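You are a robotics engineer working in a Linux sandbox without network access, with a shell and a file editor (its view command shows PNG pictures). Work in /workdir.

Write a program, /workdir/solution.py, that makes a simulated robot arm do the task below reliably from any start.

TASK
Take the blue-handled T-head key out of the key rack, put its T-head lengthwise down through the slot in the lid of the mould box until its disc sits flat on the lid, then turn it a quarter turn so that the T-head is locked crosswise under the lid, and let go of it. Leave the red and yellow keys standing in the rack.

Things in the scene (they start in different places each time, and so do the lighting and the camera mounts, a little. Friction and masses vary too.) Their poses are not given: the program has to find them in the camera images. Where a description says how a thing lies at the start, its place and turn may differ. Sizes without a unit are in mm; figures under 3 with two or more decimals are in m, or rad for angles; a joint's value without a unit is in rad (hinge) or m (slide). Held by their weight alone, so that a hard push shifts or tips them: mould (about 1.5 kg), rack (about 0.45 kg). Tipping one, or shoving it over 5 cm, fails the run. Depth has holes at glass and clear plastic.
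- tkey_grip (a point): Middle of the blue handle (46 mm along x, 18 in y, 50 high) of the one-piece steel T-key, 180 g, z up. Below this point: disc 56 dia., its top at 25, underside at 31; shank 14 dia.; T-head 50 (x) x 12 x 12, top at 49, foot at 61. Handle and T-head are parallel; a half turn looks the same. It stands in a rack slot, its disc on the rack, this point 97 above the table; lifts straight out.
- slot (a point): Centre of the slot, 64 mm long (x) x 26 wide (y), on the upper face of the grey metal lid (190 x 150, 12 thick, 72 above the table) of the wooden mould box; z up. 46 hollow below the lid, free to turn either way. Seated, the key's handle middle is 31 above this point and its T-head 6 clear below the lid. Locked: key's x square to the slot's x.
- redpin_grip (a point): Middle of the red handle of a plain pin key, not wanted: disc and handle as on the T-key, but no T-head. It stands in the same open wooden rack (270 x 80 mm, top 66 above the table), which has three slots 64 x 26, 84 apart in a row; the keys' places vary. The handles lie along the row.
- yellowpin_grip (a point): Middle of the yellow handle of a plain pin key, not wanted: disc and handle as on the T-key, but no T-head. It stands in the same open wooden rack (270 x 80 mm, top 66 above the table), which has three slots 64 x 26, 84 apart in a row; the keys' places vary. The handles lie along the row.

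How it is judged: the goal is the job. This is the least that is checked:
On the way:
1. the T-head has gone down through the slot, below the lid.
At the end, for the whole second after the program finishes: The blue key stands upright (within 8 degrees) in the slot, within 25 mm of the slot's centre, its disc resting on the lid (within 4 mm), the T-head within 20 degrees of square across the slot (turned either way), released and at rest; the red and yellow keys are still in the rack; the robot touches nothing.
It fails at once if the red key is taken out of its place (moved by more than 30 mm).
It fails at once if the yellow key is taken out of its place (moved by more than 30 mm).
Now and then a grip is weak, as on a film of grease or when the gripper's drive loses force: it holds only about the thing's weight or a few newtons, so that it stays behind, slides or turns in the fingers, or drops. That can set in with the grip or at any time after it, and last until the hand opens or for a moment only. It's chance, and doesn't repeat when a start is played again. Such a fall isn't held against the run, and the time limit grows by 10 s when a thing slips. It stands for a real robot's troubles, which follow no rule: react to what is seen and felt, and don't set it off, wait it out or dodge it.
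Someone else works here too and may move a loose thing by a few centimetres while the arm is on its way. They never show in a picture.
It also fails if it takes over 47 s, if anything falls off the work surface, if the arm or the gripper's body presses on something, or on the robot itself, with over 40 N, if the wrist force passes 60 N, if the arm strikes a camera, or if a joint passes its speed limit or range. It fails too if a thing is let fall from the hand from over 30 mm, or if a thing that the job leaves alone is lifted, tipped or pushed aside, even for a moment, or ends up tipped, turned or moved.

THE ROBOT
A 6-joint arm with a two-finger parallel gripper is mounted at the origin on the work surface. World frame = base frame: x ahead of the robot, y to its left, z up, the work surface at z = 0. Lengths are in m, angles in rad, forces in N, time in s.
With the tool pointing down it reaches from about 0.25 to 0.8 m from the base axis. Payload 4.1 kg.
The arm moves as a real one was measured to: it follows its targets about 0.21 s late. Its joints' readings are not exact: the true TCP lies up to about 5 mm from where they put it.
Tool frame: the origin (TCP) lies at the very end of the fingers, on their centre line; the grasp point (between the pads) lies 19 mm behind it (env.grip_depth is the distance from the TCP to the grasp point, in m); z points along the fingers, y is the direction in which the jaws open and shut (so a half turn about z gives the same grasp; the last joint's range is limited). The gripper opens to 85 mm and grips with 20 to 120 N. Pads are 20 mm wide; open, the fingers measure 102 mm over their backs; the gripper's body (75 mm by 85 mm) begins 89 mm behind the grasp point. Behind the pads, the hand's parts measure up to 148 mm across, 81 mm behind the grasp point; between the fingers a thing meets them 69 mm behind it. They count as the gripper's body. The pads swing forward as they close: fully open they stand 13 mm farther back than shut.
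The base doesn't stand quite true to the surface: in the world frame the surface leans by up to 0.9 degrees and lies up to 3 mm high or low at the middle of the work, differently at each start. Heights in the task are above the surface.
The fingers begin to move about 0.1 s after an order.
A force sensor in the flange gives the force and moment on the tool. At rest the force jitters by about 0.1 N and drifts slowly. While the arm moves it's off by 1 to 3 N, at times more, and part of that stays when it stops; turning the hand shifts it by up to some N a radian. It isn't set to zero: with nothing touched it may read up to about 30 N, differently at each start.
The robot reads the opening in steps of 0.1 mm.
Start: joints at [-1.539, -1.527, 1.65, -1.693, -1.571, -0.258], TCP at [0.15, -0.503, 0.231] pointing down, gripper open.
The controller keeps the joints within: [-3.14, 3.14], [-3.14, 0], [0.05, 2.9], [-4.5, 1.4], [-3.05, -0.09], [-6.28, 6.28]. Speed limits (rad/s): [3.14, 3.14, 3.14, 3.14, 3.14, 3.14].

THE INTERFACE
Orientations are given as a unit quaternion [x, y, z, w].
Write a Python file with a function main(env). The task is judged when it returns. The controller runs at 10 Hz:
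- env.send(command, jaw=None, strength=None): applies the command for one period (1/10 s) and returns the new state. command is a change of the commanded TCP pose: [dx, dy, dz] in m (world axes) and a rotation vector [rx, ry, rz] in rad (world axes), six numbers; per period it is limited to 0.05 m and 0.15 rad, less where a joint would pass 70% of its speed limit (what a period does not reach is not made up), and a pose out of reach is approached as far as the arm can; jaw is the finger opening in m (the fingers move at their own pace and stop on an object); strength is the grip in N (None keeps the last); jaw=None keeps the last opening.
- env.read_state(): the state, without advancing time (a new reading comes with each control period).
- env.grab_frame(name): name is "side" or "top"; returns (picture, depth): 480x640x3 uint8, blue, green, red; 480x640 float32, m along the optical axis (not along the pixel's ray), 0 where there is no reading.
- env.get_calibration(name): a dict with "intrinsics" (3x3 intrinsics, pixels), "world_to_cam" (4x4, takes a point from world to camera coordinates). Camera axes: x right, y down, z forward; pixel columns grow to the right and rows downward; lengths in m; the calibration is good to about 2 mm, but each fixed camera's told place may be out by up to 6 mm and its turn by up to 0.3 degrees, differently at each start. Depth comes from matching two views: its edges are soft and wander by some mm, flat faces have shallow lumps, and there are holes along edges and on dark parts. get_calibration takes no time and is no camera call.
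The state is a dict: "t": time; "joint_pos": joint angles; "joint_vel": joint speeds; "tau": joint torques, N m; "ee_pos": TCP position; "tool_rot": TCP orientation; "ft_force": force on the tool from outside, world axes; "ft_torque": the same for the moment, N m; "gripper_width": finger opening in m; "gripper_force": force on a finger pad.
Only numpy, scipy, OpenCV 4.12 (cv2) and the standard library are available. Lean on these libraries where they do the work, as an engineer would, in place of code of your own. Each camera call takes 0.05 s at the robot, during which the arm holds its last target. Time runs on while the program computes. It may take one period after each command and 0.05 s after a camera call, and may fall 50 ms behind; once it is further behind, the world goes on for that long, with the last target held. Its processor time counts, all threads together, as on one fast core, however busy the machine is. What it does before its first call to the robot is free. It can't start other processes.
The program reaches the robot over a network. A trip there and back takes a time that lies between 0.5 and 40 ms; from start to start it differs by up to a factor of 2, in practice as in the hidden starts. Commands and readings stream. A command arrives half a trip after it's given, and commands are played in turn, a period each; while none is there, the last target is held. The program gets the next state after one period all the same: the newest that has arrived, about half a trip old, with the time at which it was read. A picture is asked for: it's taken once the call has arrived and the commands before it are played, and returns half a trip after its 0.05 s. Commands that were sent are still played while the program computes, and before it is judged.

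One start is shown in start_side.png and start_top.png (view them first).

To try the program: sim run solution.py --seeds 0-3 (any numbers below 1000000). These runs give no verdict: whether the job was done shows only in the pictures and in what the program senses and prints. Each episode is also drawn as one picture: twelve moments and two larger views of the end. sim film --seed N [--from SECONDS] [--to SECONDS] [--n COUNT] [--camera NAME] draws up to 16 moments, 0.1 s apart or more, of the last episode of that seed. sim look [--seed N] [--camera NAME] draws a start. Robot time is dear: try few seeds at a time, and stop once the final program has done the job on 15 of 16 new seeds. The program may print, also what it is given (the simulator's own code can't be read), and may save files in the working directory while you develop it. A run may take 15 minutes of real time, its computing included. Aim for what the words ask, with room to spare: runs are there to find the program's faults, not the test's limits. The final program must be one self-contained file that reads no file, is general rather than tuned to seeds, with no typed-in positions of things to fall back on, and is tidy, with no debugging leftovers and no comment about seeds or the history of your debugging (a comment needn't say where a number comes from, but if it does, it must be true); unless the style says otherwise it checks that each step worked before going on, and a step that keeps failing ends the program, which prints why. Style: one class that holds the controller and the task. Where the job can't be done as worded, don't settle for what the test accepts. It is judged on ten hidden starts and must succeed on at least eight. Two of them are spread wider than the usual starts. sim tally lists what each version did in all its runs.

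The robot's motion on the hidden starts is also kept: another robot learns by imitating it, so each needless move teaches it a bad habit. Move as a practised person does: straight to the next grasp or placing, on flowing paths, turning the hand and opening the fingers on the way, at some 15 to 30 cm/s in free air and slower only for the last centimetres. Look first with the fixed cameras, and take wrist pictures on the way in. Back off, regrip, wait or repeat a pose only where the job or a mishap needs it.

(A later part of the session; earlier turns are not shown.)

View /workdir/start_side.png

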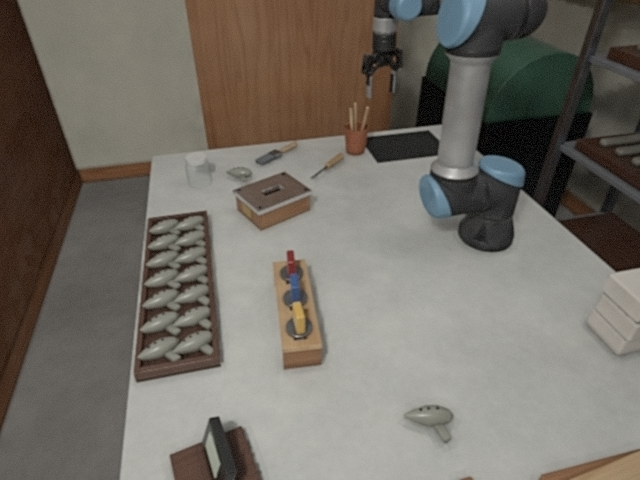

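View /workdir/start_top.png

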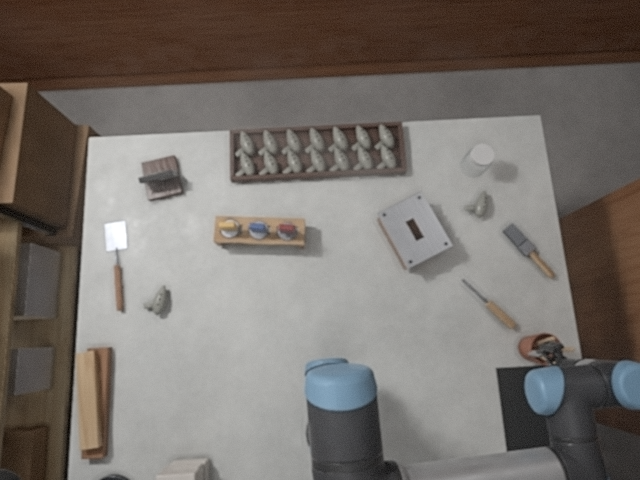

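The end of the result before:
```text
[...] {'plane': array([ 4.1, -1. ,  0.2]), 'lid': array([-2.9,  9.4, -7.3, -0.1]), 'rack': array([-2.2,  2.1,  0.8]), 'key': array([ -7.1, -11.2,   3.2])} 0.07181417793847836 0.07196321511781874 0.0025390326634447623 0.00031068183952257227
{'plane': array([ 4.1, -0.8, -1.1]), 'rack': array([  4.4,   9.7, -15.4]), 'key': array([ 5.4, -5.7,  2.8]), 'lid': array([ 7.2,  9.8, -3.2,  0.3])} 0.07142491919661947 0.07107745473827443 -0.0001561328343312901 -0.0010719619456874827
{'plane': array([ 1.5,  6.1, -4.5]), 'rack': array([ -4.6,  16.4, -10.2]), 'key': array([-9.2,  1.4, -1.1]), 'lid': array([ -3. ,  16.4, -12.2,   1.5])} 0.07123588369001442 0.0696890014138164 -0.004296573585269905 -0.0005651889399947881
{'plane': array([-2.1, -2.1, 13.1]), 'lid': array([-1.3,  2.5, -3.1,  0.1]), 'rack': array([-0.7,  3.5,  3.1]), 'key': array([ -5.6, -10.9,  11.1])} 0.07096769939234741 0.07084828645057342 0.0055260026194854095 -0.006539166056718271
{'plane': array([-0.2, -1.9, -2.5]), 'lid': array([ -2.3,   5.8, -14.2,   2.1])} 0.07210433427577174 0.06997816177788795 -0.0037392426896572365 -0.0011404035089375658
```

```bash
cd /workdir; cat > v2.py <<'E'
import numpy as np,cv2,pickle,glob
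np.set_printoptions(precision=2,suppress=True,linewidth=160)
D=[pickle.load(open(f,'rb')) for f in sorted(glob.glob('data/p_*.pkl'))]
for n in('side','top'):
  rows=[]
  for d in D:
    r=[]
    for i in(1,2,5,6,7):
        sh=d['shots'][i];c=d[n+'_cal'];p=c['intrinsics']@(c['world_to_cam']@np.r_[sh['s']['ee_pos'],1])[:3];u,v=(p[:2]/p[2]).astype(int)
        r.append(cv2.resize(sh[n][0][v-85:v+60,u-55:u+55],None,fx=3,fy=3,interpolation=cv2.INTER_CUBIC))
    rows.append(np.hstack(r))
  cv2.imwrite(n+'.png',np.vstack(rows))
for p,s in D[1]['log'][::2]: print('%.2f'%s['t'],p[:3]*1e3,s['ee_pos']*1e3,s['ft_force'],s['ft_torque'],round(s['gripper_width'],4),round(s['gripper_force'],1))
E
python3 v2.py
```

View /workdir/side.png

View /workdir/top.png

```text
0.23 [ 151.12 -501.65  231.05] [ 150.06 -503.07  231.16] [ 1.25 -9.35 -4.18] [ 0.01 -0.    0.02] 0.0854 0.0
0.42 [ 159.58 -490.62  230.22] [ 151.96 -500.55  230.93] [ 0.83 -8.96 -3.78] [-0.02  0.02  0.02] 0.0607 0.0
0.62 [ 175.5  -469.83  228.66] [ 160.17 -489.96  230.15] [ 1.05 -9.12 -4.03] [-0.03  0.02  0.03] 0.06 0.0
0.82 [ 197.85 -440.65  226.47] [ 175.63 -470.08  228.72] [ 0.7  -9.35 -4.4 ] [-0.02  0.03  0.03] 0.06 0.0
1.02 [ 225.62 -404.41  223.75] [ 197.62 -441.81  226.67] [ 0.29 -9.84 -3.9 ] [-0.02  0.02  0.03] 0.06 0.0
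1.23 [ 257.76 -362.45  220.6 ] [ 225.14 -406.42  224.05] [-0.17 -9.46 -3.72] [-0.01  0.02  0.03] 0.06 0.0
1.43 [ 293.25 -316.12  217.13] [ 257.12 -365.24  220.94] [ 2.55 -8.67 -4.76] [0.   0.01 0.03] 0.06 0.0
1.62 [ 331.05 -266.77  213.42] [ 292.44 -319.64  217.45] [-0.15 -8.83 -4.8 ] [0.01 0.   0.04] 0.06 0.0
1.82 [ 370.14 -215.74  209.59] [ 330.03 -270.98  213.74] [ 0.82 -8.81 -2.45] [ 0.01 -0.01  0.04] 0.06 0.0
2.02 [ 409.49 -164.37  205.74] [ 368.82 -220.54  209.92] [ 0.19 -9.76 -4.51] [ 0.02 -0.02  0.06] 0.06 0.0
2.23 [ 448.07 -114.01  201.96] [ 407.85 -169.64  206.19] [ 2.34 -8.45 -4.34] [ 0.02 -0.02  0.05] 0.06 0.0
2.42 [484.84 -66.   198.36] [ 446.13 -119.54  202.55] [ -0.29 -10.48  -3.94] [ 0.02 -0.03  0.05] 0.06 0.0
2.62 [518.79 -21.69 195.03] [482.69 -71.52 199.07] [-0.13 -9.   -2.78] [ 0.02 -0.03  0.06] 0.06 0.0
2.83 [548.87  17.57 192.09] [516.5  -26.95 195.78] [ -0.45 -10.1   -3.38] [ 0.03 -0.04  0.07] 0.06 0.0
3.02 [574.05  50.46 189.62] [546.53  12.77 192.79] [  0.07 -10.43  -3.83] [ 0.02 -0.05  0.07] 0.06 0.0
3.23 [593.32  75.61 187.73] [571.75  46.23 190.2 ] [ 0.53 -9.31 -4.92] [ 0.03 -0.05  0.07] 0.06 0.0
3.42 [605.64  91.69 186.53] [591.12  72.04 188.15] [ 0.38 -9.01 -4.02] [ 0.05 -0.06  0.06] 0.06 0.0
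3.62 [609.97  97.34 186.1 ] [603.62  88.8  186.77] [ -0.21 -10.    -5.18] [ 0.05 -0.06  0.08] 0.06 0.0
3.83 [609.97  97.34 186.1 ] [608.75  95.73 186.2 ] [-0.76 -9.41 -4.9 ] [ 0.03 -0.04  0.07] 0.06 0.0
4.03 [609.97  97.34 186.1 ] [609.78  97.1  186.11] [-1.48 -9.91 -4.03] [-0.   -0.03  0.07] 0.06 0.0
4.36 [609.97  97.34 173.14] [610.04  97.32 184.76] [-0.9  -9.52 -3.52] [ 0.   -0.03  0.07] 0.06 0.0
4.56 [609.97  97.34 149.07] [610.18  97.33 172.19] [-0.14 -9.53 -2.93] [-0.   -0.03  0.07] 0.06 0.0
4.76 [609.97  97.34 136.1 ] [610.11  97.34 151.42] [ -0.29 -10.15  -3.62] [-0.01 -0.03  0.07] 0.06 0.0
4.96 [609.97  97.34 136.1 ] [609.97  97.34 139.16] [ -0.97 -10.39  -4.14] [-0.01 -0.04  0.08] 0.06 0.0
5.16 [609.97  97.34 136.1 ] [609.95  97.35 136.56] [-0.48 -9.67 -3.31] [-0.01 -0.02  0.08] 0.06 0.0
5.49 [609.97  97.34 130.38] [610.    97.34 135.56] [-0.45 -9.5  -3.19] [-0.02 -0.02  0.07] 0.06 0.0
5.69 [609.97  97.34 116.74] [610.01  97.34 129.63] [-0.89 -9.75 -3.64] [-0.01 -0.02  0.08] 0.06 0.0
5.89 [609.97  97.34 100.46] [610.08  97.34 117.11] [-0.97 -9.37 -4.08] [-0.01 -0.03  0.07] 0.06 0.0
6.09 [609.97  97.34  86.82] [610.06  97.34 101.76] [-0.38 -9.21 -3.7 ] [-0.01 -0.03  0.08] 0.06 0.0
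6.29 [609.97  97.34  81.1 ] [609.97  97.34  88.7 ] [-0.73 -9.49 -4.17] [-0.   -0.03  0.07] 0.06 0.0
6.49 [609.97  97.34  81.1 ] [609.92  97.34  82.54] [-0.2  -9.94 -4.2 ] [-0.01 -0.03  0.08] 0.06 0.0
6.69 [609.97  97.34  81.1 ] [609.96  97.35  81.32] [-0.24 -9.48 -3.36] [-0.01 -0.03  0.08] 0.06 0.0
7.03 [609.97  97.34  81.1 ] [609.97  97.35  81.12] [-0.26 -9.38 -3.62] [-0.01 -0.03  0.08] 0.0491 0.0
7.22 [609.97  97.34  81.1 ] [610.39  97.22  81.39] [  4.7  -11.53  -0.76] [-0.4  -1.37  0.11] 0.0191 1.9
7.42 [609.97  97.34  81.1 ] [610.36  97.26  81.71] [ -0.67 -10.22   2.42] [-0.12  0.13  0.08] 0.0147 80.5
7.62 [609.97  97.34  81.1 ] [610.35  97.26  81.7 ] [-0.39 -9.97  2.42] [-0.12  0.13  0.08] 0.0147 80.5
7.96 [609.97  97.34  82.31] [610.35  97.26  81.73] [ -0.38 -10.29   1.84] [-0.13  0.1   0.08] 0.0147 80.4
8.16 [609.97  97.34  90.98] [609.95  97.29  83.08] [ 1.43 -9.81 -6.43] [-0.11 -0.49  0.09] 0.0147 79.5
8.36 [609.97  97.34 105.73] [609.96  97.29  91.17] [  0.02 -10.45  -6.87] [-0.09 -0.41  0.09] 0.0147 79.5
8.56 [609.97  97.34 123.86] [609.9   97.33 105.07] [-0.96 -9.42 -6.66] [ 0.01 -0.02  0.07] 0.0147 79.4
8.76 [609.97  97.34 142.66] [609.97  97.35 122.55] [-0.15 -9.61 -6.69] [ 0.02 -0.03  0.07] 0.0147 79.4
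8.96 [609.97  97.34 159.44] [610.01  97.35 140.91] [-1.34 -9.41 -6.74] [ 0.02 -0.03  0.07] 0.0152 67.9
9.16 [609.97  97.34 171.49] [610.    97.35 157.43] [-0.57 -9.9  -5.57] [ 0.01 -0.03  0.08] 0.0152 67.6
9.36 [609.97  97.34 176.1 ] [609.98  97.35 169.44] [ -0.87 -10.16  -5.95] [ 0.01 -0.03  0.08] 0.0152 67.6
9.56 [609.97  97.34 176.1 ] [609.92  97.35 174.69] [-0.29 -9.46 -5.89] [ 0.02 -0.03  0.07] 0.0152 67.6
9.76 [609.97  97.34 176.1 ] [609.89  97.35 175.73] [-0.59 -9.51 -5.83] [ 0.01 -0.03  0.08] 0.0152 67.6
10.09 [608.36  91.03 175.94] [609.7   96.71 175.88] [-0.22 -9.25 -6.04] [ 0.05 -0.03  0.08] 0.0152 67.6
10.29 [603.88  73.51 175.48] [607.96  89.96 175.68] [ 0.52 -9.41 -5.77] [ 0.08 -0.04  0.07] 0.0152 67.6
10.49 [597.08  46.93 174.79] [603.81  73.28 175.29] [ 0.14 -9.19 -5.95] [ 0.07 -0.03  0.07] 0.0152 67.6
10.69 [588.51  13.4  173.91] [597.4   47.57 174.65] [-1.12 -9.87 -6.09] [ 0.06 -0.04  0.08] 0.0152 67.7
10.89 [578.71 -24.92 172.91] [589.18  14.81 173.81] [-1.36 -8.75 -6.21] [ 0.03 -0.03  0.09] 0.0152 67.7
11.09 [568.23 -65.91 171.84] [579.67 -22.86 172.83] [ -2.6  -10.07  -5.53] [ 0.03 -0.04  0.09] 0.0152 67.7
11.29 [ 557.61 -107.44  170.76] [569.4  -63.32 171.77] [-2.07 -8.56 -5.84] [ 0.01 -0.03  0.1 ] 0.0152 67.6
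11.49 [ 547.4  -147.36  169.72] [ 558.92 -104.45  170.7 ] [-1.98 -9.52 -6.65] [-0.02 -0.03  0.11] 0.0152 67.6
11.69 [ 538.15 -183.55  168.77] [ 548.72 -144.09  169.64] [-3.14 -9.18 -6.96] [-0.03 -0.04  0.11] 0.0152 67.6
11.89 [ 530.4  -213.87  167.98] [ 539.39 -180.17  168.69] [-3.06 -8.04 -4.82] [-0.04 -0.04  0.11] 0.0152 67.6
12.09 [ 524.69 -236.19  167.4 ] [ 531.48 -210.54  167.89] [-2.19 -8.92 -6.86] [-0.06 -0.02  0.12] 0.0152 67.6
12.29 [ 521.58 -248.37  167.08] [ 525.56 -233.08  167.29] [-2.94 -9.2  -5.3 ] [-0.08 -0.02  0.11] 0.0152 67.6
12.49 [ 521.16 -250.    167.04] [ 522.21 -245.69  166.94] [-3.68 -8.78 -5.32] [-0.08 -0.03  0.11] 0.0152 67.6
12.69 [ 521.16 -250.    167.04] [ 521.25 -249.25  166.86] [-3.62 -8.15 -5.2 ] [-0.03 -0.03  0.11] 0.0152 67.6
13.03 [ 521.16 -250.    164.45] [ 521.09 -249.9   166.81] [-3.62 -8.29 -5.4 ] [-0.02 -0.04  0.12] 0.0152 67.6
13.22 [ 521.16 -250.    149.54] [ 521.12 -249.96  162.72] [-2.94 -8.8  -5.08] [-0.02 -0.02  0.12] 0.0152 67.6
13.43 [ 521.16 -250.    134.63] [ 521.16 -250.    149.87] [-3.01 -9.27 -5.9 ] [-0.02 -0.04  0.12] 0.0152 67.6
13.62 [ 521.16 -250.    132.04] [ 521.05 -249.92  137.02] [-3.14 -9.11 -6.15] [-0.02 -0.05  0.12] 0.0152 67.6
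13.82 [ 521.16 -250.    132.04] [ 521.04 -249.9   132.68] [-2.84 -8.72 -6.47] [-0.02 -0.05  0.12] 0.0152 67.6
14.17 [ 521.16 -250.    131.82] [ 521.07 -249.92  131.89] [-3.18 -8.73 -5.79] [-0.01 -0.05  0.12] 0.0152 67.6
14.37 [ 521.16 -250.    130.22] [ 521.07 -249.93  131.49] [-3.62 -8.7  -5.83] [-0.02 -0.04  0.11] 0.0152 67.6
14.57 [ 521.16 -250.    127.35] [ 521.08 -249.93  129.97] [-3.69 -8.69 -5.91] [-0.02 -0.05  0.12] 0.0152 67.6
14.77 [ 521.16 -250.    123.59] [ 521.07 -249.93  127.23] [-3.25 -8.85 -5.69] [-0.02 -0.04  0.12] 0.0152 67.6
14.97 [ 521.16 -250.    119.28] [ 521.07 -249.93  123.58] [-3.61 -9.16 -5.24] [-0.02 -0.04  0.12] 0.0152 67.6
15.17 [ 521.16 -250.    114.8 ] [ 521.07 -249.93  119.37] [-3.68 -9.47 -5.37] [-0.01 -0.04  0.13] 0.0152 67.7
15.37 [ 521.16 -250.    112.6 ] [ 521.95 -250.45  116.77] [-6.68 -5.33 26.77] [1.44 1.37 0.08] 0.015 81.8
15.57 [ 521.16 -250.    112.6 ] [ 522.62 -250.95  116.45] [-8.39 -3.57 39.17] [1.87 1.97 0.06] 0.015 83.3
15.77 [ 521.16 -250.    112.6 ] [ 522.7  -250.98  116.39] [-9.36 -2.73 42.07] [2.14 2.34 0.06] 0.015 83.4
```

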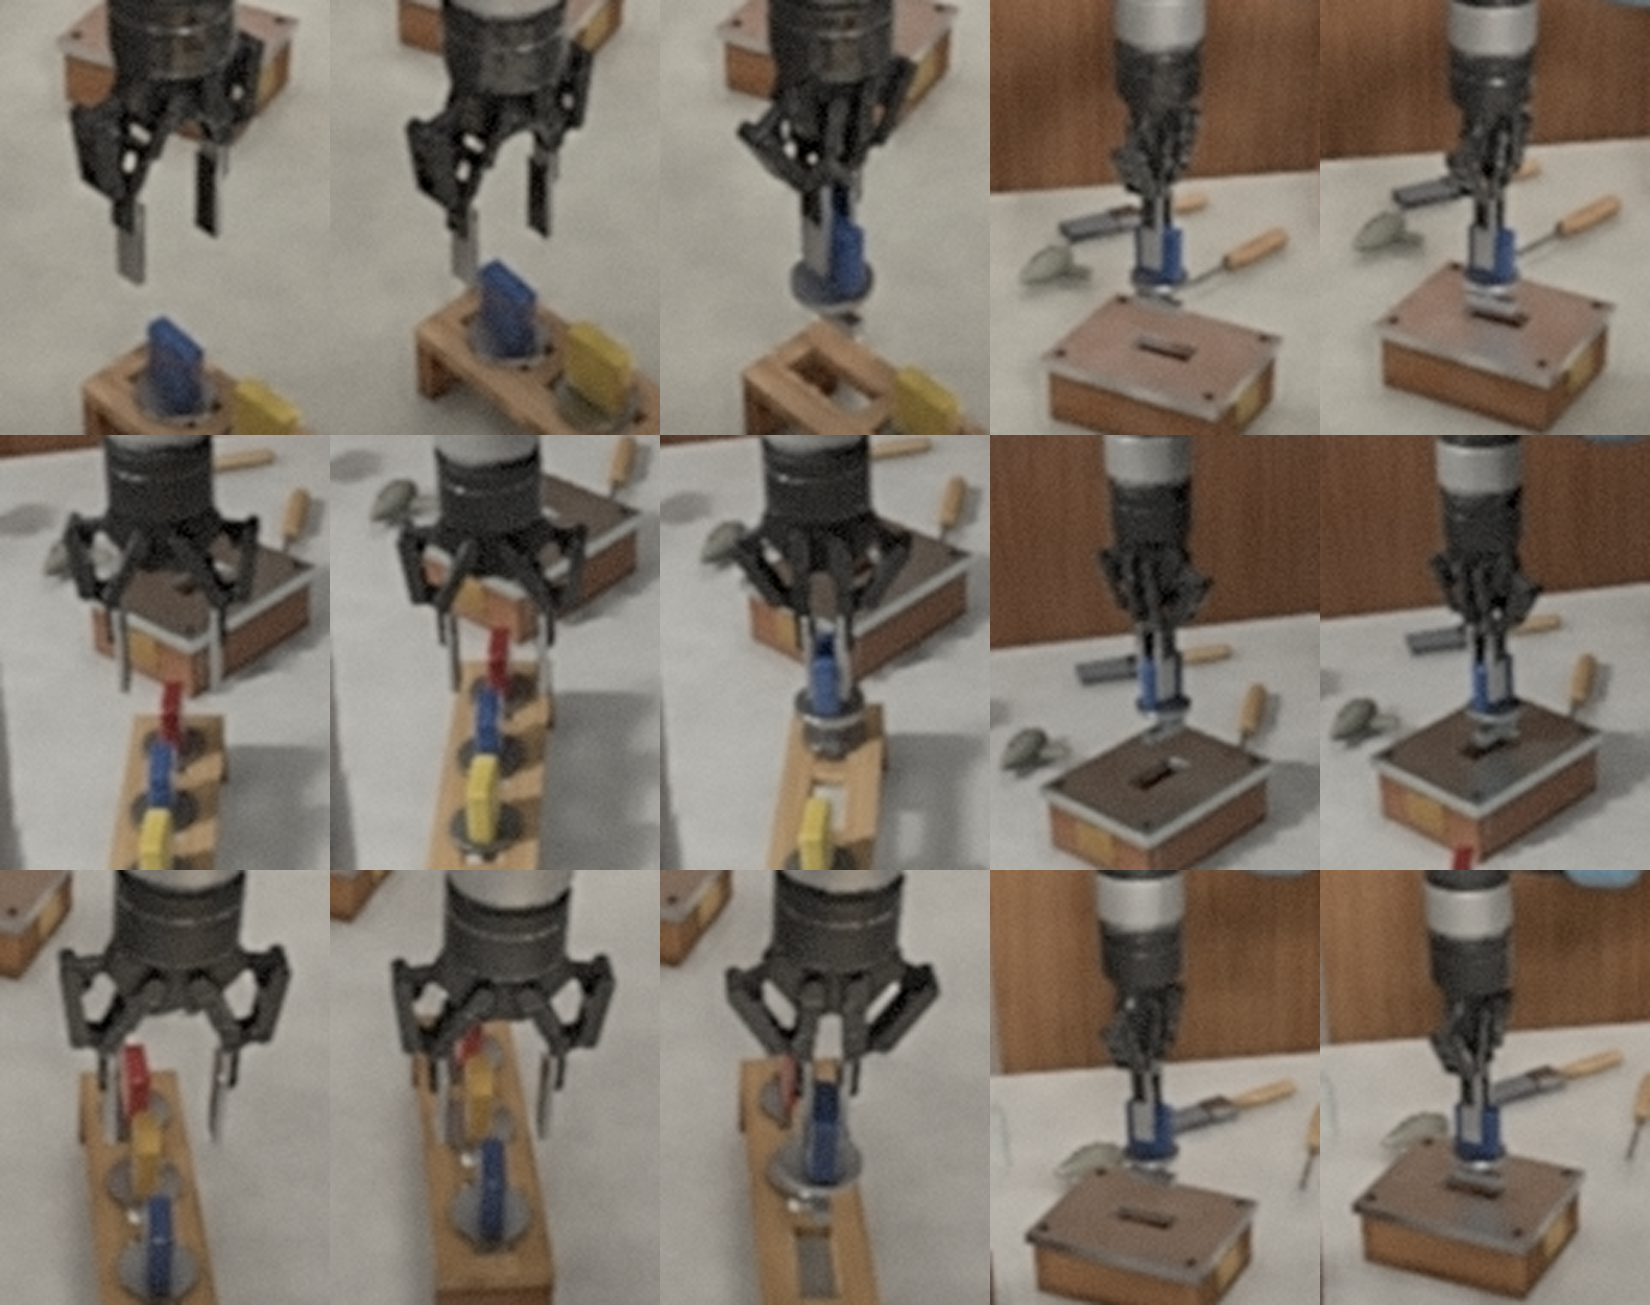

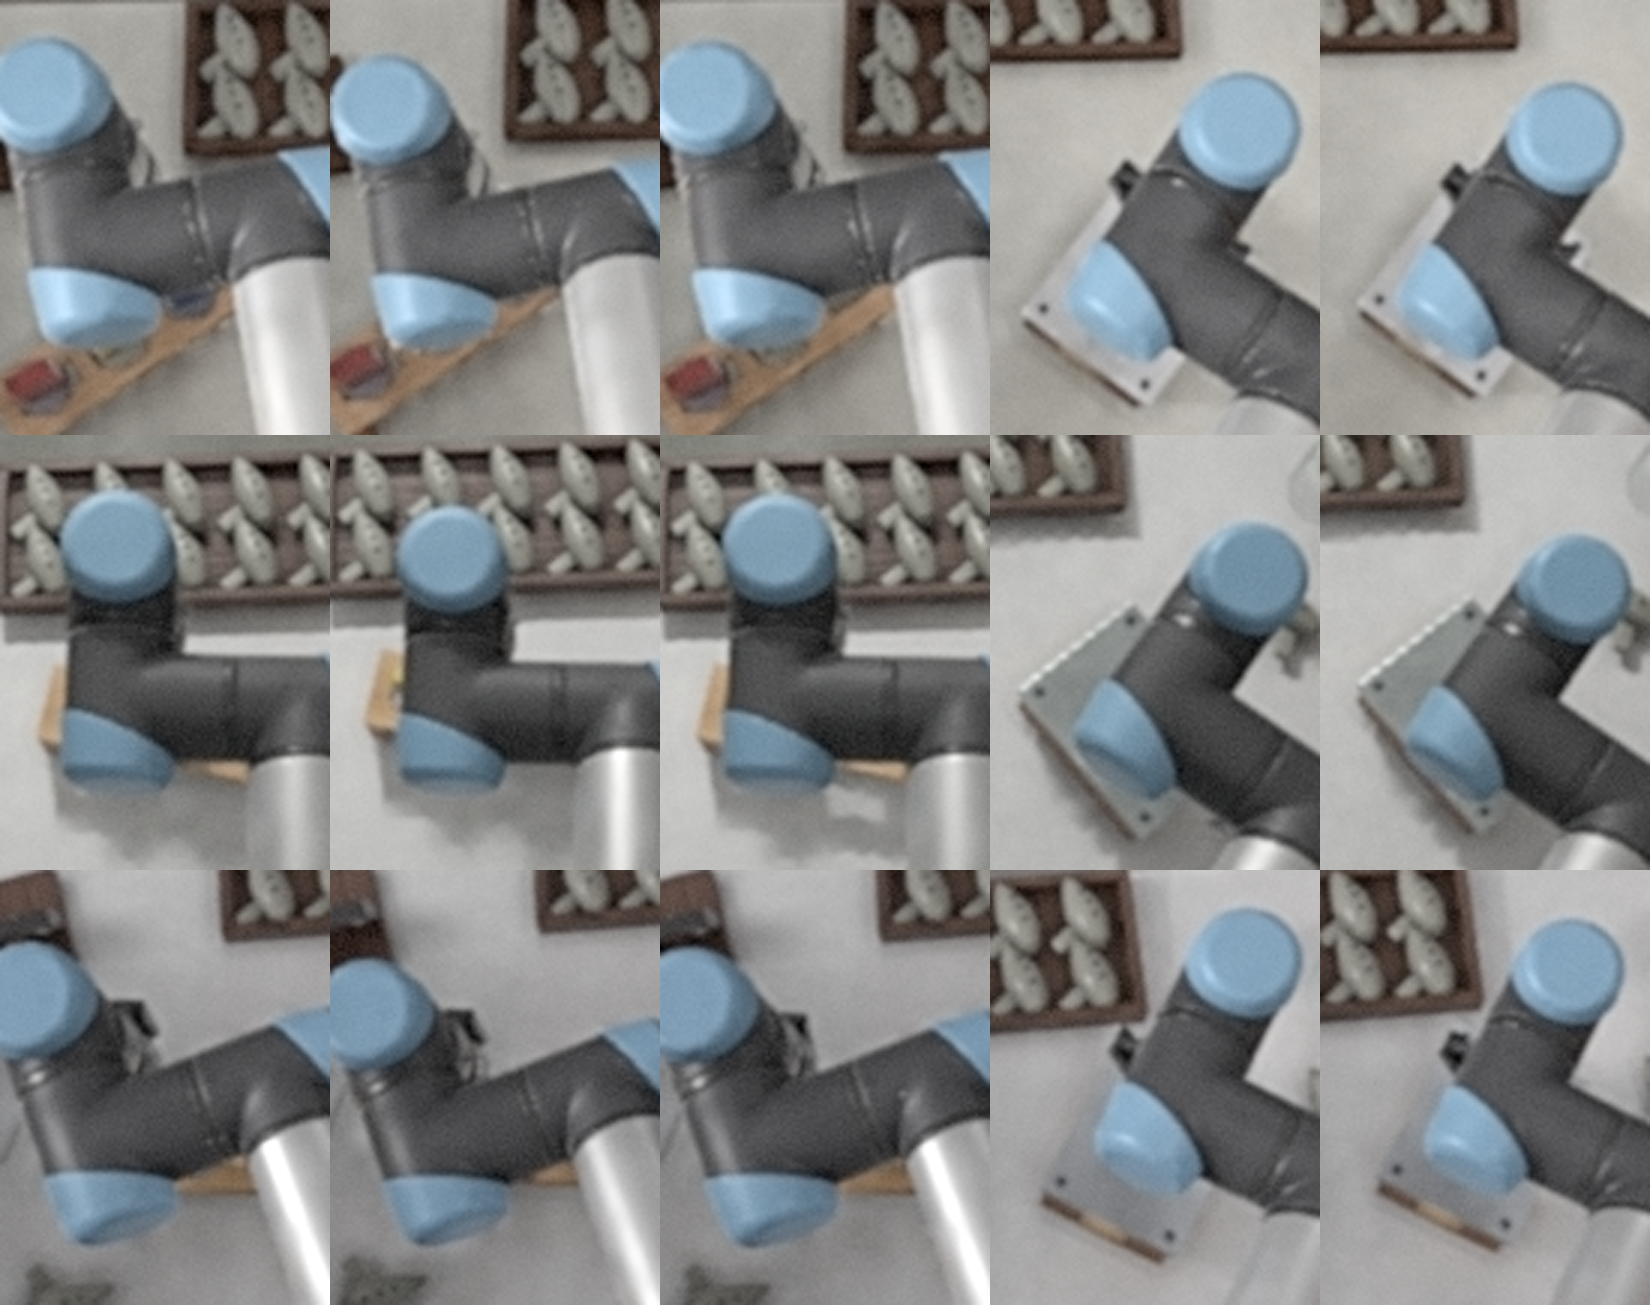

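```bash
cd /workdir; python3 -c "import scipy;print(scipy.__version__)"; cat > head.py <<'E'
"""Take the blue T-head key from its rack, seat it in the mould's lid and lock it.

Poses are 4x4 matrices. Things are located in the "scene" frame: the top camera's world,
levelled so that the table is z = 0. The side camera is registered to that frame on the
lid and the rack, and the arm on the round blue cap of its wrist.
"""
from types import SimpleNamespace

import cv2
import numpy as np
from scipy.interpolate import BSpline
from scipy.optimize import differential_evolution, least_squares
from scipy.spatial.transform import Rotation

# Things, in m. The key's frame has its origin in the middle of the handle.
LID_SIZE, LID_TOP = (0.190, 0.150), 0.072
RACK_SIZE, RACK_TOP, RACK_PITCH = (0.270, 0.080), 0.066, 0.084
SLOT_SIZE = (0.064, 0.026)
HANDLE_HALF = np.array([0.023, 0.009, 0.025])
HEAD_HALF, HEAD_Z = np.array([0.025, 0.006, 0.006]), -0.055
DISC_RADIUS, SHANK_RADIUS = 0.028, 0.007
KEY_SEAT, KEY_FOOT = 0.031, 0.061

# Robot.
PERIOD = 0.1
CAP_BEHIND_TCP, CAP_RADIUS, CAP_RIM_DROP = 0.350, 0.039, 0.010
#CONST

def pose_of(position=(0, 0, 0), rotvec=(0, 0, 0)):
    pose = np.eye(4)
    pose[:3, :3] = Rotation.from_rotvec(rotvec).as_matrix()
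    pose[:3, 3] = position
    return pose


def upright(xy, z, yaw):
    return pose_of((xy[0], xy[1], z), (0, 0, yaw))


def raised(pose, height):
    return pose_of((0, 0, height)) @ pose


def apply(pose, points):
    return points @ pose[:3, :3].T + pose[:3, 3]


def yaw_of(pose):
    return np.arctan2(pose[1, 0], pose[0, 0])


def tilt_of(pose):
    return np.arccos(np.clip(pose[2, 2], -1, 1))


def half_turn_wrap(angle):
    return (angle + np.pi / 2) % np.pi - np.pi / 2


def turn_between(start, end):
    """Rotation vector, in world axes, that takes one pose's orientation to another's."""
    return Rotation.from_matrix(end[:3, :3] @ start[:3, :3].T).as_rotvec()


def box_distance(points, centre, half):
    excess = np.abs(points - centre) - half
    return np.linalg.norm(np.maximum(excess, 0), axis=-1) + np.minimum(excess.max(-1), 0)


def steel_distance(points):
    """Signed distance to the key's disc, shank and T-head."""
    radial = np.stack([np.hypot(points[..., 0], points[..., 1]), points[..., 2]], -1)
    return np.minimum.reduce([box_distance(radial, (0, -0.028), (DISC_RADIUS, 0.003)),
                              box_distance(radial, (0, -0.040), (SHANK_RADIUS, 0.010)),
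                              box_distance(points, (0, 0, HEAD_Z), HEAD_HALF)])


def key_distance(points):
    return np.minimum(steel_distance(points), box_distance(points, 0, HANDLE_HALF))


def line_edge(start, end, spacing):
    """Samples along a straight edge, as rows of position and direction."""
    span = np.subtract(end, start)
    length = np.linalg.norm(span)
    count = max(2, round(length / spacing))
    points = start + np.outer((np.arange(count) + 0.5) / count, span)
    return np.hstack([points, np.tile(span / length, (count, 1))])


def rectangle_edges(size, spacing, z=0.0):
    corners = [np.array([x * size[0] / 2, y * size[1] / 2, z])
               for x, y in ((1, 1), (-1, 1), (-1, -1), (1, -1))]
    return np.vstack([line_edge(corners[i - 1], corners[i], spacing) for i in range(4)])


def key_edges(spacing=0.005):
    edges = []
    for half, z in ((HANDLE_HALF, 0.0), (HEAD_HALF, HEAD_Z)):
        low, high = z - half[2], z + half[2]
        edges += [rectangle_edges(2 * half, spacing, level) for level in (low, high)]
        edges += [line_edge((x, y, low), (x, y, high), spacing)
                  for x in (-half[0], half[0]) for y in (-half[1], half[1])]
    angle = np.arange(0, 2 * np.pi, spacing / DISC_RADIUS)
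    cos, sin, zero = np.cos(angle), np.sin(angle), np.zeros_like(angle)
    edges += [np.column_stack([DISC_RADIUS * cos, DISC_RADIUS * sin, zero + z, -sin, cos, zero])
              for z in (-HANDLE_HALF[2], -KEY_SEAT)]
    return np.vstack(edges)


def project(view, points):
    pixels = apply(view.from_scene, points) @ view.intrinsics.T
    return pixels[..., :2] / pixels[..., 2:]


def sample(image, pixels):
    return cv2.remap(image, pixels.astype(np.float32), None, cv2.INTER_LINEAR)


def window(view, points, margin):
    """Image slices round the projected points, and their top left pixel."""
    pixels = project(view, points)
    size = np.array(view.picture.shape[1::-1])
    low = np.clip(pixels.min(0) - margin, 0, size - 4).astype(int)
    high = np.clip(pixels.max(0) + margin, low + 4, size).astype(int)
    return np.s_[low[1]:high[1], low[0]:high[0]], low


def blueness(picture):
    """0 to 1: how much a pixel looks like the key's handle."""
    blue, green, red = cv2.split(picture.astype(np.float32))
    return np.clip(((blue - np.maximum(green, red)) / (blue + 20) - 0.08) / 0.14, 0, 1)


def edge_scorer(view, pose, edges, zoom=3):
    """Function rating a batch of poses near `pose` by the picture's contrast across `edges`."""
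    area, corner = window(view, apply(pose, edges[:, :3]), 22)
    patch = cv2.resize(np.sqrt(view.picture[area].astype(np.float32)), None, fx=zoom, fy=zoom,
                       interpolation=cv2.INTER_CUBIC)
    along_u, along_v = (cv2.Sobel(patch, -1, *order, scale=zoom / 8) for order in ((1, 0), (0, 1)))
    tangent = (project(view, apply(pose, edges[:, :3] + 0.001 * edges[:, 3:]))
               - project(view, apply(pose, edges[:, :3])))
    tangent = (tangent / np.linalg.norm(tangent, axis=1, keepdims=True)).astype(np.float32)

    def score(poses):
        pixels = (project_batch(view, poses, edges[:, :3]) - corner + 0.5) * zoom - 0.5
        across = sample(along_u, pixels) * tangent[:, 1:] - sample(along_v, pixels) * tangent[:, :1]
        return np.log1p(np.sqrt(np.einsum("...i,...i", across, across)) / 0.7).mean(1)
    return score


def region_scorer(view, image, points, weights):
    """Function rating a batch of poses by a weighted sum of `image` under model points."""
    return lambda poses: sample(image, project_batch(view, poses, points)) @ weights


def project_batch(view, poses, points):
    matrices = view.intrinsics @ view.from_scene[:3] @ poses
    pixels = matrices[:, :, :3] @ points.T + matrices[:, :, 3:]
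    return (pixels[:, :2] / pixels[:, 2:]).transpose(0, 2, 1)


def best_pose(guess, reach, scorers, generations=20, population=12):
    """Best rated pose, and its rating, within `reach` (shift and turn, own axes) of a guess."""
    reach = np.asarray(reach, float)
    free = np.flatnonzero(reach)

    def poses_at(values):
        steps = np.zeros((values.shape[1], 6))
        steps[:, free] = values.T
        moves = np.tile(np.eye(4), (len(steps), 1, 1))
        moves[:, :3, :3] = Rotation.from_rotvec(steps[:, 3:]).as_matrix()
        moves[:, :3, 3] = steps[:, :3]
        return guess @ moves

    def cost(values):
        poses = poses_at(values)
        return -sum(score(poses) for score in scorers)

    result = differential_evolution(
        cost, [(-r, r) for r in reach[free]], x0=np.zeros(len(free)), maxiter=generations,
        popsize=population, mutation=(0.3, 0.8), recombination=0.9, tol=0, polish=False,
        vectorized=True, updating="deferred", seed=0)
    return poses_at(result.x[:, None])[0], -result.fun


class KeyLocker:
    """Perception, motion control and the task."""

    def __init__(self, env):
        self.env = env
        self.state = env.read_state()
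        self.cameras = {}
        for name in ("top", "side"):
            calibration = env.get_calibration(name)
            intrinsics = np.array(calibration["intrinsics"])
            rows, columns = np.mgrid[:480, :640]
            rays = np.dstack([columns, rows, np.ones_like(rows)]) @ np.linalg.inv(intrinsics).T
            self.cameras[name] = SimpleNamespace(
                intrinsics=intrinsics, rays=rays.astype(np.float32),
                to_scene=np.linalg.inv(calibration["world_to_cam"]))
        self.key_edges = key_edges()
        self.scene_to_base = np.eye(4)
        self.lid = self.rack = self.key = None
#INIT

    # ---- Perception ----

    def view_of(self, name, picture, depth):
        """A frame with its camera's geometry and the scene point of each pixel."""
        camera = self.cameras[name]
        points = cv2.transform(camera.rays * depth[..., None], camera.to_scene[:3])
        return SimpleNamespace(picture=picture, valid=depth > 0, points=points,
                               intrinsics=camera.intrinsics, eye=camera.to_scene[:3, 3],
                               from_scene=np.linalg.inv(camera.to_scene))

    @staticmethod
    def work_area(view):
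        x, y = view.points[..., 0], view.points[..., 1]
        squared = x * x + y * y
        return view.valid & (squared > 0.2 ** 2) & (squared < 0.92 ** 2) & (x > 0)

    def level_camera(self, name, frame):
        """Make the table z = 0 for this camera; returns the table's lean and height before."""
        view = self.view_of(name, *frame)
        points = view.points[self.work_area(view) & (np.abs(view.points[..., 2]) < 0.03)][::12]
        design = np.column_stack([points[:, :2], np.ones(len(points))])
        inliers = np.ones(len(points), bool)
        for tolerance in (0.012, 0.008, 0.007, 0.007, 0.007):
            plane = np.linalg.lstsq(design[inliers], points[inliers, 2], rcond=None)[0]
            inliers = np.abs(design @ plane - points[:, 2]) < tolerance
        table = np.array([[0, 0, plane[2]], [plane[1], -plane[0], 0]])
        camera = self.cameras[name]
        camera.to_scene = np.linalg.inv(pose_of(*table)) @ camera.to_scene
        return table

    def detect_plate(self, view, size, top):
        """Rough pose of the level rectangle of this size and height, or None."""
        height = view.points[..., 2]
        mask = self.work_area(view) & (np.abs(height - top) < 0.012)
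        count, labels, stats, _ = cv2.connectedComponentsWithStats(
            cv2.morphologyEx(mask.astype(np.uint8), cv2.MORPH_OPEN, np.ones((3, 3))))
        best, least_error = None, 0.06
        for label in range(1, count):
            if stats[label, cv2.CC_STAT_AREA] < 400:
                continue
            centre, sides, angle = cv2.minAreaRect(view.points[labels == label][:, :2].copy())
            error = abs(max(sides) - size[0]) + abs(min(sides) - size[1])
            if error < least_error:
                yaw = np.radians(angle if sides[0] > sides[1] else angle + 90)
                best, least_error = upright(centre, top, yaw), error
        return best

    @staticmethod
    def fit_plate(view, guess, size):
        """Pose of the lid or the rack near a guess: roughly by height, then by its edges."""
        top = guess[2, 3]
        above = view.points[..., 2] - np.float32(top)
        level = np.where(above > -0.012, np.float32(1), np.float32(-1))
        level[~view.valid | (above > 0.065)] = 0
        rings = [rectangle_edges(np.add(size, grow), 0.025)[:, :3] for grow in (-0.04, -0.012, 0.016)]
        weights = np.concatenate([np.full(len(ring), weight / len(ring))
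                                  for ring, weight in zip(rings, (1, 1, -1))])
        region = region_scorer(view, cv2.blur(level, (5, 5)), np.vstack(rings), weights)
        rough, _ = best_pose(guess, (0.06, 0.06, 0, 0, 0, 0.4), [region], generations=14)

        edges = rectangle_edges(size, 0.008)
        if size == LID_SIZE:
            edges = np.vstack([edges, rectangle_edges(SLOT_SIZE, 0.005)])
        covered = cv2.dilate((view.valid & (above > 0.02)).astype(np.uint8), np.ones((5, 5)))
        edges = edges[sample(covered, project_batch(view, rough[None], edges[:, :3]))[0] == 0]
        if len(edges) < 30:
            return guess
        return best_pose(rough, (0.007, 0.007, 0, 0, 0, 0.06), [edge_scorer(view, rough, edges)])[0]

    def key_scorers(self, view, pose, hand=None):
        """Ratings of key poses near `pose`: contrast at its edges and blue on its handle."""
        eye = apply(np.linalg.inv(pose), view.eye)
        sight = np.outer(np.arange(0.002, 0.07, 0.003), eye / np.linalg.norm(eye))

        def visible(points):
            lines = points[:, None, :3] + sight
            clearance = key_distance(lines)
            if hand is not None:
                in_hand = apply(np.linalg.inv(hand) @ pose, lines)
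                in_hand[..., 1] = np.abs(in_hand[..., 1]) - self.state["gripper_width"] / 2
                clearance = np.minimum(clearance, box_distance(in_hand, FINGER_CENTRE, FINGER_HALF))
            return points[clearance.min(1) > 0]

        grid = np.stack(np.meshgrid(*[(-1, -0.75, -0.25, 0.25, 0.75, 1)] * 3), -1).reshape(-1, 3)
        skin = visible(grid[(np.abs(grid) == 1).sum(1) == 1] * HANDLE_HALF)
        blue = cv2.GaussianBlur(blueness(view.picture), (0, 0), 0.8)
        return [edge_scorer(view, pose, visible(self.key_edges)),
                region_scorer(view, blue, skin, np.full(len(skin), BLUE_WEIGHT / len(skin)))]

    @staticmethod
    def find_cap(view, expected):
        """Scene position of the top of the wrist's blue cap, or None if it isn't seen well."""
        area, corner = window(view, expected[None], 40)
        points = view.points[area]
        blue, _, red = cv2.split(view.picture[area].astype(np.float32))
        tint = blue - red
        face = (view.valid[area] & (tint > 0.15 * blue) & (np.abs(points[..., 2] - expected[2]) < 0.025)
                & (np.linalg.norm(points[..., :2] - expected[:2], axis=-1) < CAP_RADIUS + 0.02))
        if face.sum() < 300:
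            return None
        centre = np.median(points[face], axis=0).astype(float)
        face &= np.linalg.norm(points[..., :2] - centre[:2], axis=-1) < 0.6 * CAP_RADIUS
        if not face.any():
            return None
        centre[2] = np.median(points[face][:, 2])

        angles = np.linspace(0, 2 * np.pi, 60, endpoint=False)
        spokes = np.column_stack([np.cos(angles), np.sin(angles), np.zeros_like(angles)])
        radii, step = np.linspace(CAP_RADIUS - 0.012, CAP_RADIUS + 0.012, 97, retstep=True)
        samples = centre - (0, 0, CAP_RIM_DROP) + spokes[:, None] * radii[:, None]
        inside = sample(tint, project(view, samples) - corner) > np.median(tint[face]) / 2
        rim = spokes[:, :2] * (radii[0] + step * inside.sum(1))[:, None]
        circle = least_squares(lambda c: np.linalg.norm(rim - c[:2], axis=1) - c[2],
                               (0, 0, CAP_RADIUS), loss="cauchy", f_scale=0.001)
        if np.median(np.abs(circle.fun)) > 0.0015 or abs(circle.x[2] - CAP_RADIUS) > 0.004:
            return None
        return centre + (*circle.x[:2], 0)

    def survey(self):
        """Level both cameras, find the lid and the rack, and register side to top."""
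        frames = {name: self.env.grab_frame(name) for name in self.cameras}
        tables = [self.level_camera(name, frame) for name, frame in frames.items()]
        top, side = (self.view_of(name, *frames[name]) for name in ("top", "side"))
        plates, from_side = [], []
        for name, size, height in (("lid", LID_SIZE, LID_TOP), ("rack", RACK_SIZE, RACK_TOP)):
            rough = self.detect_plate(top, size, height)
            if rough is None:
                rough = self.detect_plate(side, size, height)
            if rough is None:
                raise RuntimeError(f"the {name} is not to be seen")
            plates.append(self.fit_plate(top, rough, size))
            from_side.append(self.fit_plate(side, plates[-1], size))
        self.lid, self.rack = plates

        ends = np.array([[-0.05, 0, 0], [0.05, 0, 0]])
        wanted, seen = (np.vstack([apply(pose, ends) for pose in poses]) @ (1, 1j, 0)
                        for poses in (plates, from_side))
        turn = np.angle(np.vdot(seen - seen.mean(), wanted - wanted.mean()))
        shift = wanted.mean() - np.exp(1j * turn) * seen.mean()
        camera = self.cameras["side"]
        camera.to_scene = upright((shift.real, shift.imag), 0, turn) @ camera.to_scene
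        midway = upright((-shift.real / 2, -shift.imag / 2), 0, -turn / 2)
        self.scene_to_base = pose_of(*np.mean(tables, axis=0)) @ midway
        self.dbg=(turn,shift,wanted-np.exp(1j*turn)*seen-shift)
        return top, self.view_of("side", *frames["side"])
E
cat > t1.py <<'E'
import pickle,glob,time,sys
src=open('head.py').read().replace('#CONST','FINGER_CENTRE,FINGER_HALF=(0,.005,-.04),(.011,.004,.04)\nBLUE_WEIGHT=.5');exec(src)
cv2.setNumThreads(1)
np.set_printoptions(precision=1,suppress=True,linewidth=170)
class Env:
    def __init__(s,d): s.d=d;s.sh=d['shots'][0] if 'shots' in d else dict(s=d['state'],top=d['top'][0],side=d['side'][0])
    def read_state(s): return s.sh['s']
    def get_calibration(s,n): return s.d[n+'_cal']
    def grab_frame(s,n): return s.sh[n]
def rel(a,b):
    m=np.linalg.inv(a)@b;return np.r_[m[:3,3]*1e3,np.degrees(Rotation.from_matrix(m[:3,:3]).as_rotvec())]
for f in sorted(glob.glob('data/[cp]_*')):
    d=pickle.load(open(f,'rb'));e=Env(d);k=KeyLocker(e);t=time.process_time();V=k.survey();print(f,'%.2f'%(time.process_time()-t),np.degrees(k.dbg[0]).round(2),k.dbg[2]*1e3)
    c=np.array([k.rack@pose_of((i*RACK_PITCH,0,KEY_SEAT)) for i in(-1,0,1)]);b=k.key_scorers(V[0],c[1])[1](c);g=c[b.argmax()]
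    for vs in(V[:1],V[1:],V):
        t=time.process_time();p,s=best_pose(g,(.009,.008,0,0,0,.25),sum([k.key_scorers(v,g) for v in vs],[]));print('   key',b*10,rel(g,p),'%.2f %.3f'%(s,time.process_time()-t))
    for i,sh in enumerate(d.get('shots',[])):
        if not i: continue
        k.state=s=sh['s'];H=np.linalg.inv(k.scene_to_base)@pose_of(s['ee_pos'],Rotation.from_quat(s['tool_rot']).as_rotvec())
        ex=apply(H,np.array([0,0,-CAP_BEHIND_TCP]));cap=k.find_cap(k.view_of('top',*sh['top']),ex);sv=k.view_of('side',*sh['side'])
        t=time.process_time();l=k.fit_plate(sv,k.lid,LID_SIZE);t=time.process_time()-t
        print(i,'cap',None if cap is None else (cap-ex)*1e3,'lid',rel(k.lid,l)[[0,1,5]],'rack',rel(k.rack,k.fit_plate(sv,k.rack,RACK_SIZE))[[0,1,5]],'%.3f'%t)
        if cap is None: continue
        H[:3,3]+=cap-ex
        if i==3: G=np.linalg.inv(H)@p;print('G',G[:3,3]*1e3);G=pose_of((G[0,3],0,G[2,3]),(np.pi,0,0))
        if i>3:
            q,s=best_pose(H@G,(.012,0,.012,0,.3,0),k.key_scorers(sv,H@G,H));print('      held',rel(H@G,q),round(s,2),'key in lid',rel(k.lid,H@G)[:3],rel(k.lid,q)[:3])
E
OMP_NUM_THREADS=1 python3 t1.py
```

```text
1.16.1
data/c_0.00517.pkl 0.12 0.35 [-0.5+5.3j -0.5+4.9j  0.7-5.1j  0.3-5.1j]
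   key [0.  0.  1.1] [-4.1  2.7  0.   0.   0.  -0.6] 0.88 0.016
   key [0.  0.  1.1] [-8.9  3.2  0.   0.   0.  -2.6] 1.06 0.021
   key [0.  0.  1.1] [-4.6  2.8  0.   0.   0.  -3.1] 1.90 0.033
data/c_0.00819.pkl 0.10 0.17 [-0.2+6.j  -0.2+5.4j  0.7-5.7j -0.3-5.7j]
   key [0.  1.7 0. ] [1.9 1.1 0.  0.  0.  4.8] 0.90 0.015
   key [0.  1.7 0. ] [ -2.    0.3   0.    0.    0.  -10.4] 1.03 0.017
   key [0.  1.7 0. ] [-1.2 -1.1  0.   0.   0.  -8. ] 1.87 0.030
data/c_0.01249.pkl 0.10 -0.84 [ 0.8+3.4j -0.3+1.8j  0.5-2.6j -1. -2.5j]
   key [0.  0.  1.8] [4.5 2.8 0.  0.  0.  6.9] 1.04 0.016
   key [0.  0.  1.8] [ 2.4 -1.8  0.   0.   0.  -4.6] 0.80 0.018
   key [0.  0.  1.8] [ 6.4  1.1  0.   0.   0.  -2.3] 1.78 0.030
data/c_0.01750.pkl 0.09 0.13 [-1.9+3.1j -1.1+5.3j  1.3-4.1j  1.8-4.2j]
   key [0.  1.6 0. ] [-6.9 -2.5  0.   0.   0.  -1.3] 0.98 0.016
   key [0.  1.6 0. ] [-5.4  2.6  0.   0.   0.   1.9] 0.82 0.016
   key [0.  1.6 0. ] [-0.7  1.6  0.   0.   0.  -0. ] 1.71 0.026
data/c_0.02183.pkl 0.09 -0.63 [ 0.1-0.7j -0.6-1.6j  0.8+1.5j -0.4+0.7j]
   key [1.9 0.  0. ] [-2.3  3.   0.   0.   0.  -3. ] 1.18 0.015
   key [1.9 0.  0. ] [  3.   -1.    0.    0.    0.  -14.3] 1.07 0.016
   key [1.9 0.  0. ] [ -3.5   1.9   0.    0.    0.  -12.1] 2.13 0.024
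data/c_0.04568.pkl 0.09 -0.59 [ 0.8+3.8j  1. +3.5j -0.1-3.8j -1.7-3.4j]
   key [0.  1.6 0. ] [1.5 0.1 0.  0.  0.  3.8] 1.21 0.016
   key [0.  1.6 0. ] [-6.8 -1.7  0.   0.   0.  -2. ] 1.10 0.016
   key [0.  1.6 0. ] [-0.4 -0.9  0.   0.   0.  -2.8] 2.18 0.025
data/c_0.05773.pkl 0.09 0.32 [-1.1+2.9j  0.1+4.8j  0. -3.8j  0.9-3.9j]
   key [0.  0.  1.3] [-3.  -0.4  0.   0.   0.  -2.9] 0.92 0.015
   key [0.  0.  1.3] [-4.3  4.5  0.   0.   0.  -8. ] 0.96 0.016
   key [0.  0.  1.3] [-3.4  0.2  0.   0.   0.  -2.7] 1.75 0.025
data/c_0.06182.pkl 0.09 0.04 [-0.1+3.9j -0.2+3.4j -0.5-3.5j  0.8-3.8j]
   key [0.  2.6 0. ] [-4.2  2.8  0.   0.   0.  -4.5] 1.10 0.016
   key [0.  2.6 0. ] [ -6.6   3.8   0.    0.    0.  -13.3] 1.18 0.017
   key [0.  2.6 0. ] [-4.1  2.5  0.   0.   0.  -4.6] 2.22 0.028
data/p_0.02183.pkl 0.09 -1.39 [-0.1-5.8j -1.6-7.6j  2. +7.5j -0.4+5.9j]
   key [1.9 0.  0. ] [-2.3  3.   0.   0.   0.  -3. ] 1.18 0.015
   key [1.9 0.  0. ] [ -1.4   3.8   0.    0.    0.  -14.3] 1.10 0.016
   key [1.9 0.  0. ] [ -2.3   3.9   0.    0.    0.  -14.1] 2.20 0.025
1 cap [-2.5  5.4 16.6] lid [1.7 1.7 4.4] rack [-5.1  4.9 -1.6] 0.015
2 cap [-2.3  5.5 16.3] lid [10.1  2.2  3.1] rack [-5.2  4.9 -1.5] 0.015
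3 cap [-2.   5.5 15.4] lid [10.3 -6.2 -0.2] rack [-5.2  4.7 -1.6] 0.015
G [4.3 1.7 3.7]
4 cap [-2.3  5.3 16.3] lid [12.5 -7.9 -3.1] rack [-4.6  4.7 -1.5] 0.015
      held [ 7.7 -0.  10.3  0.   2.2  0. ] 0.94 key in lid [ 219.7 -423.1   26.1] [ 212.5 -420.7   36.5]
5 cap [-2.5  5.4 16.3] lid [9.5 1.6 2.5] rack [-5.1  4.5 -1.6] 0.015
      held [ 2.2  0.  -0.6  0.   2.6  0. ] 1.3 key in lid [ 220.9 -423.4  120.3] [ 218.8 -422.7  119.7]
6 cap [ 3.3  9.9 15. ] lid [ 3.8 -5.6 -1.8] rack [-4.9  4.2 -1.6] 0.019
      held [-6.4 -0.   5.2 -0.   3.4 -0. ] 1.17 key in lid [ -1.8  -8.7 109.2] [  4.7  -8.8 114.3]
7 cap [ 3.5 10.2 14.8] lid [ 4.1  8.7 -1.6] rack [-5.   4.3 -1.5] 0.017
      held [-10.    0.    6.7   0.   -4.4   0. ] 1.15 key in lid [-2.2 -8.5 74.3] [ 7.8 -8.6 81. ]
8 cap [ 3.4 10.  14.8] lid [ 3.5  8.  -0.6] rack [-5.5  4.4 -1.4] 0.017
      held [-12.    0.    8.1  -0.   -7.8  -0. ] 1.13 key in lid [-2.5 -7.8 56.8] [ 9.5 -8.  64.8]
data/p_0.04568.pkl 0.08 -0.91 [ 1.2+1.2j -0.5+3.7j  0.5-2.7j -1.2-2.3j]
   key [0.  1.6 0. ] [1.5 0.1 0.  0.  0.  3.8] 1.21 0.015
   key [0.  1.6 0. ] [-7.7 -1.7  0.   0.   0.  -2.6] 1.09 0.015
   key [0.  1.6 0. ] [-3.2 -0.8  0.   0.   0.  -3.1] 2.15 0.024
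1 cap [-4.  11.1 15.2] lid [ 1.9  9.5 10.2] rack [ 2.6 -0.2 -1.1] 0.016
2 cap [-3.9 11.  15.1] lid [-2.6 11.4 -1.1] rack [ 2.5 -0.3 -0.8] 0.015
3 cap [-4.1 11.3 15.6] lid [-2.8 -2.3 -0.3] rack [ 2.8 -0.6 -0.8] 0.016
G [ 10.9 -11.6   4. ]
4 cap [-4.  11.4 15.6] lid [-3.5 12.5  0.1] rack [ 2.6  2.2 -1.5] 0.015
      held [-4.7  0.   9.8  0.   3.2  0. ] 0.96 key in lid [277.1 229.7  25.2] [280.6 232.7  35. ]
5 cap [-4.  11.1 14.6] lid [-6.  11.1 -0.9] rack [ 2.5  2.5 -1.2] 0.016
      held [-7.8  0.  12.   0.   7.7 -0. ] 1.32 key in lid [275.5 230.7 118.3] [281.5 235.6 130.3]
6 cap [ 1.2 14.8 14.1] lid [-4.9 -2.2 -0.1] rack [ 2.6  2.3 -1.4] 0.017
      held [ 6.4 -0.   4.5  0.   3.1 -0. ] 1.33 key in lid [ -0.1  13.9 107.9] [ -6.5  14.1 112.3]
7 cap [ 1.4 14.7 14.2] lid [-2.9 -2.3 -0.3] rack [ 2.5  2.4 -1.4] 0.017
      held [ 5.7  0.   4.9  0.   3.  -0. ] 1.3 key in lid [ 0.2 13.2 73.3] [-5.6 13.4 78.1]
8 cap [ 1.4 14.9 14.5] lid [-4.9 -2.6  0.8] rack [ 2.7  2.5 -1.3] 0.017
      held [ 6.6  0.   7.4  0.   2.4 -0. ] 1.18 key in lid [ 1.1 11.4 57.8] [-5.6 11.6 65.1]
data/p_0.05773.pkl 0.08 0.54 [-0.7+3.5j -0.3+4.1j -0.1-3.7j  1.2-3.9j]
   key [0.  0.  1.3] [-3.  -0.4  0.   0.   0.  -2.9] 0.92 0.015
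   key [0.  0.  1.3] [-2.2  5.4  0.   0.   0.  -8.8] 0.93 0.016
   key [0.  0.  1.3] [-2.9  0.3  0.   0.   0.  -0.2] 1.76 0.024
1 cap [ 3.   4.9 17.6] lid [-5.   2.2 -0.4] rack [4.7 1.4 0.9] 0.017
2 cap [ 3.6  4.8 17.2] lid [-4.5  4.6 -0.3] rack [4.9 1.7 0.3] 0.018
3 cap [ 3.7  4.5 17.4] lid [-4.4  2.6  1.7] rack [4.8 1.8 0.4] 0.018
G [ 0.8 -0.9  5.5]
4 cap [ 4.   4.6 17.2] lid [-5.6  3.4  0.3] rack [4.4 1.6 0.9] 0.018
      held [-0.4  0.   5.2  0.   6.5  0. ] 0.9 key in lid [ 343.6 -427.5   25.1] [ 343.7 -428.    30.3]
5 cap [ 3.5  4.5 17.5] lid [-5.7  4.  -0.4] rack [4.3 0.6 1.6] 0.017
      held [ 6.3  0.  -4.5  0.   4.2  0. ] 1.05 key in lid [ 344.2 -428.2  119.6] [ 341.5 -422.4  115.2]
6 cap [ 0.9 14.3 17.1] lid [-23.4   2.4   0.5] rack [4.1 1.6 0.3] 0.018
      held [ 5.7  0.   5.   0.  -4.6 -0. ] 1.21 key in lid [  3.6  -9.8 109.4] [ -2.1  -9.8 114.4]
7 cap [ 1.6 14.3 16.6] lid [-24.4   2.9   0.2] rack [4.1 1.3 0.4] 0.017
      held [ 6.9  0.   6.3 -0.  -3.3  0. ] 1.22 key in lid [ 2.7 -9.5 74.1] [-4.2 -9.4 80.4]
8 cap [ 1.5 14.1 16.8] lid [-24.1   0.9  -0.6] rack [4.7 1.2 0.1] 0.017
      held [ 8.  0.  6. -0. -6. -0.] 1.11 key in lid [ 0.4 -9.  59.2] [-7.5 -8.9 65.3]
```

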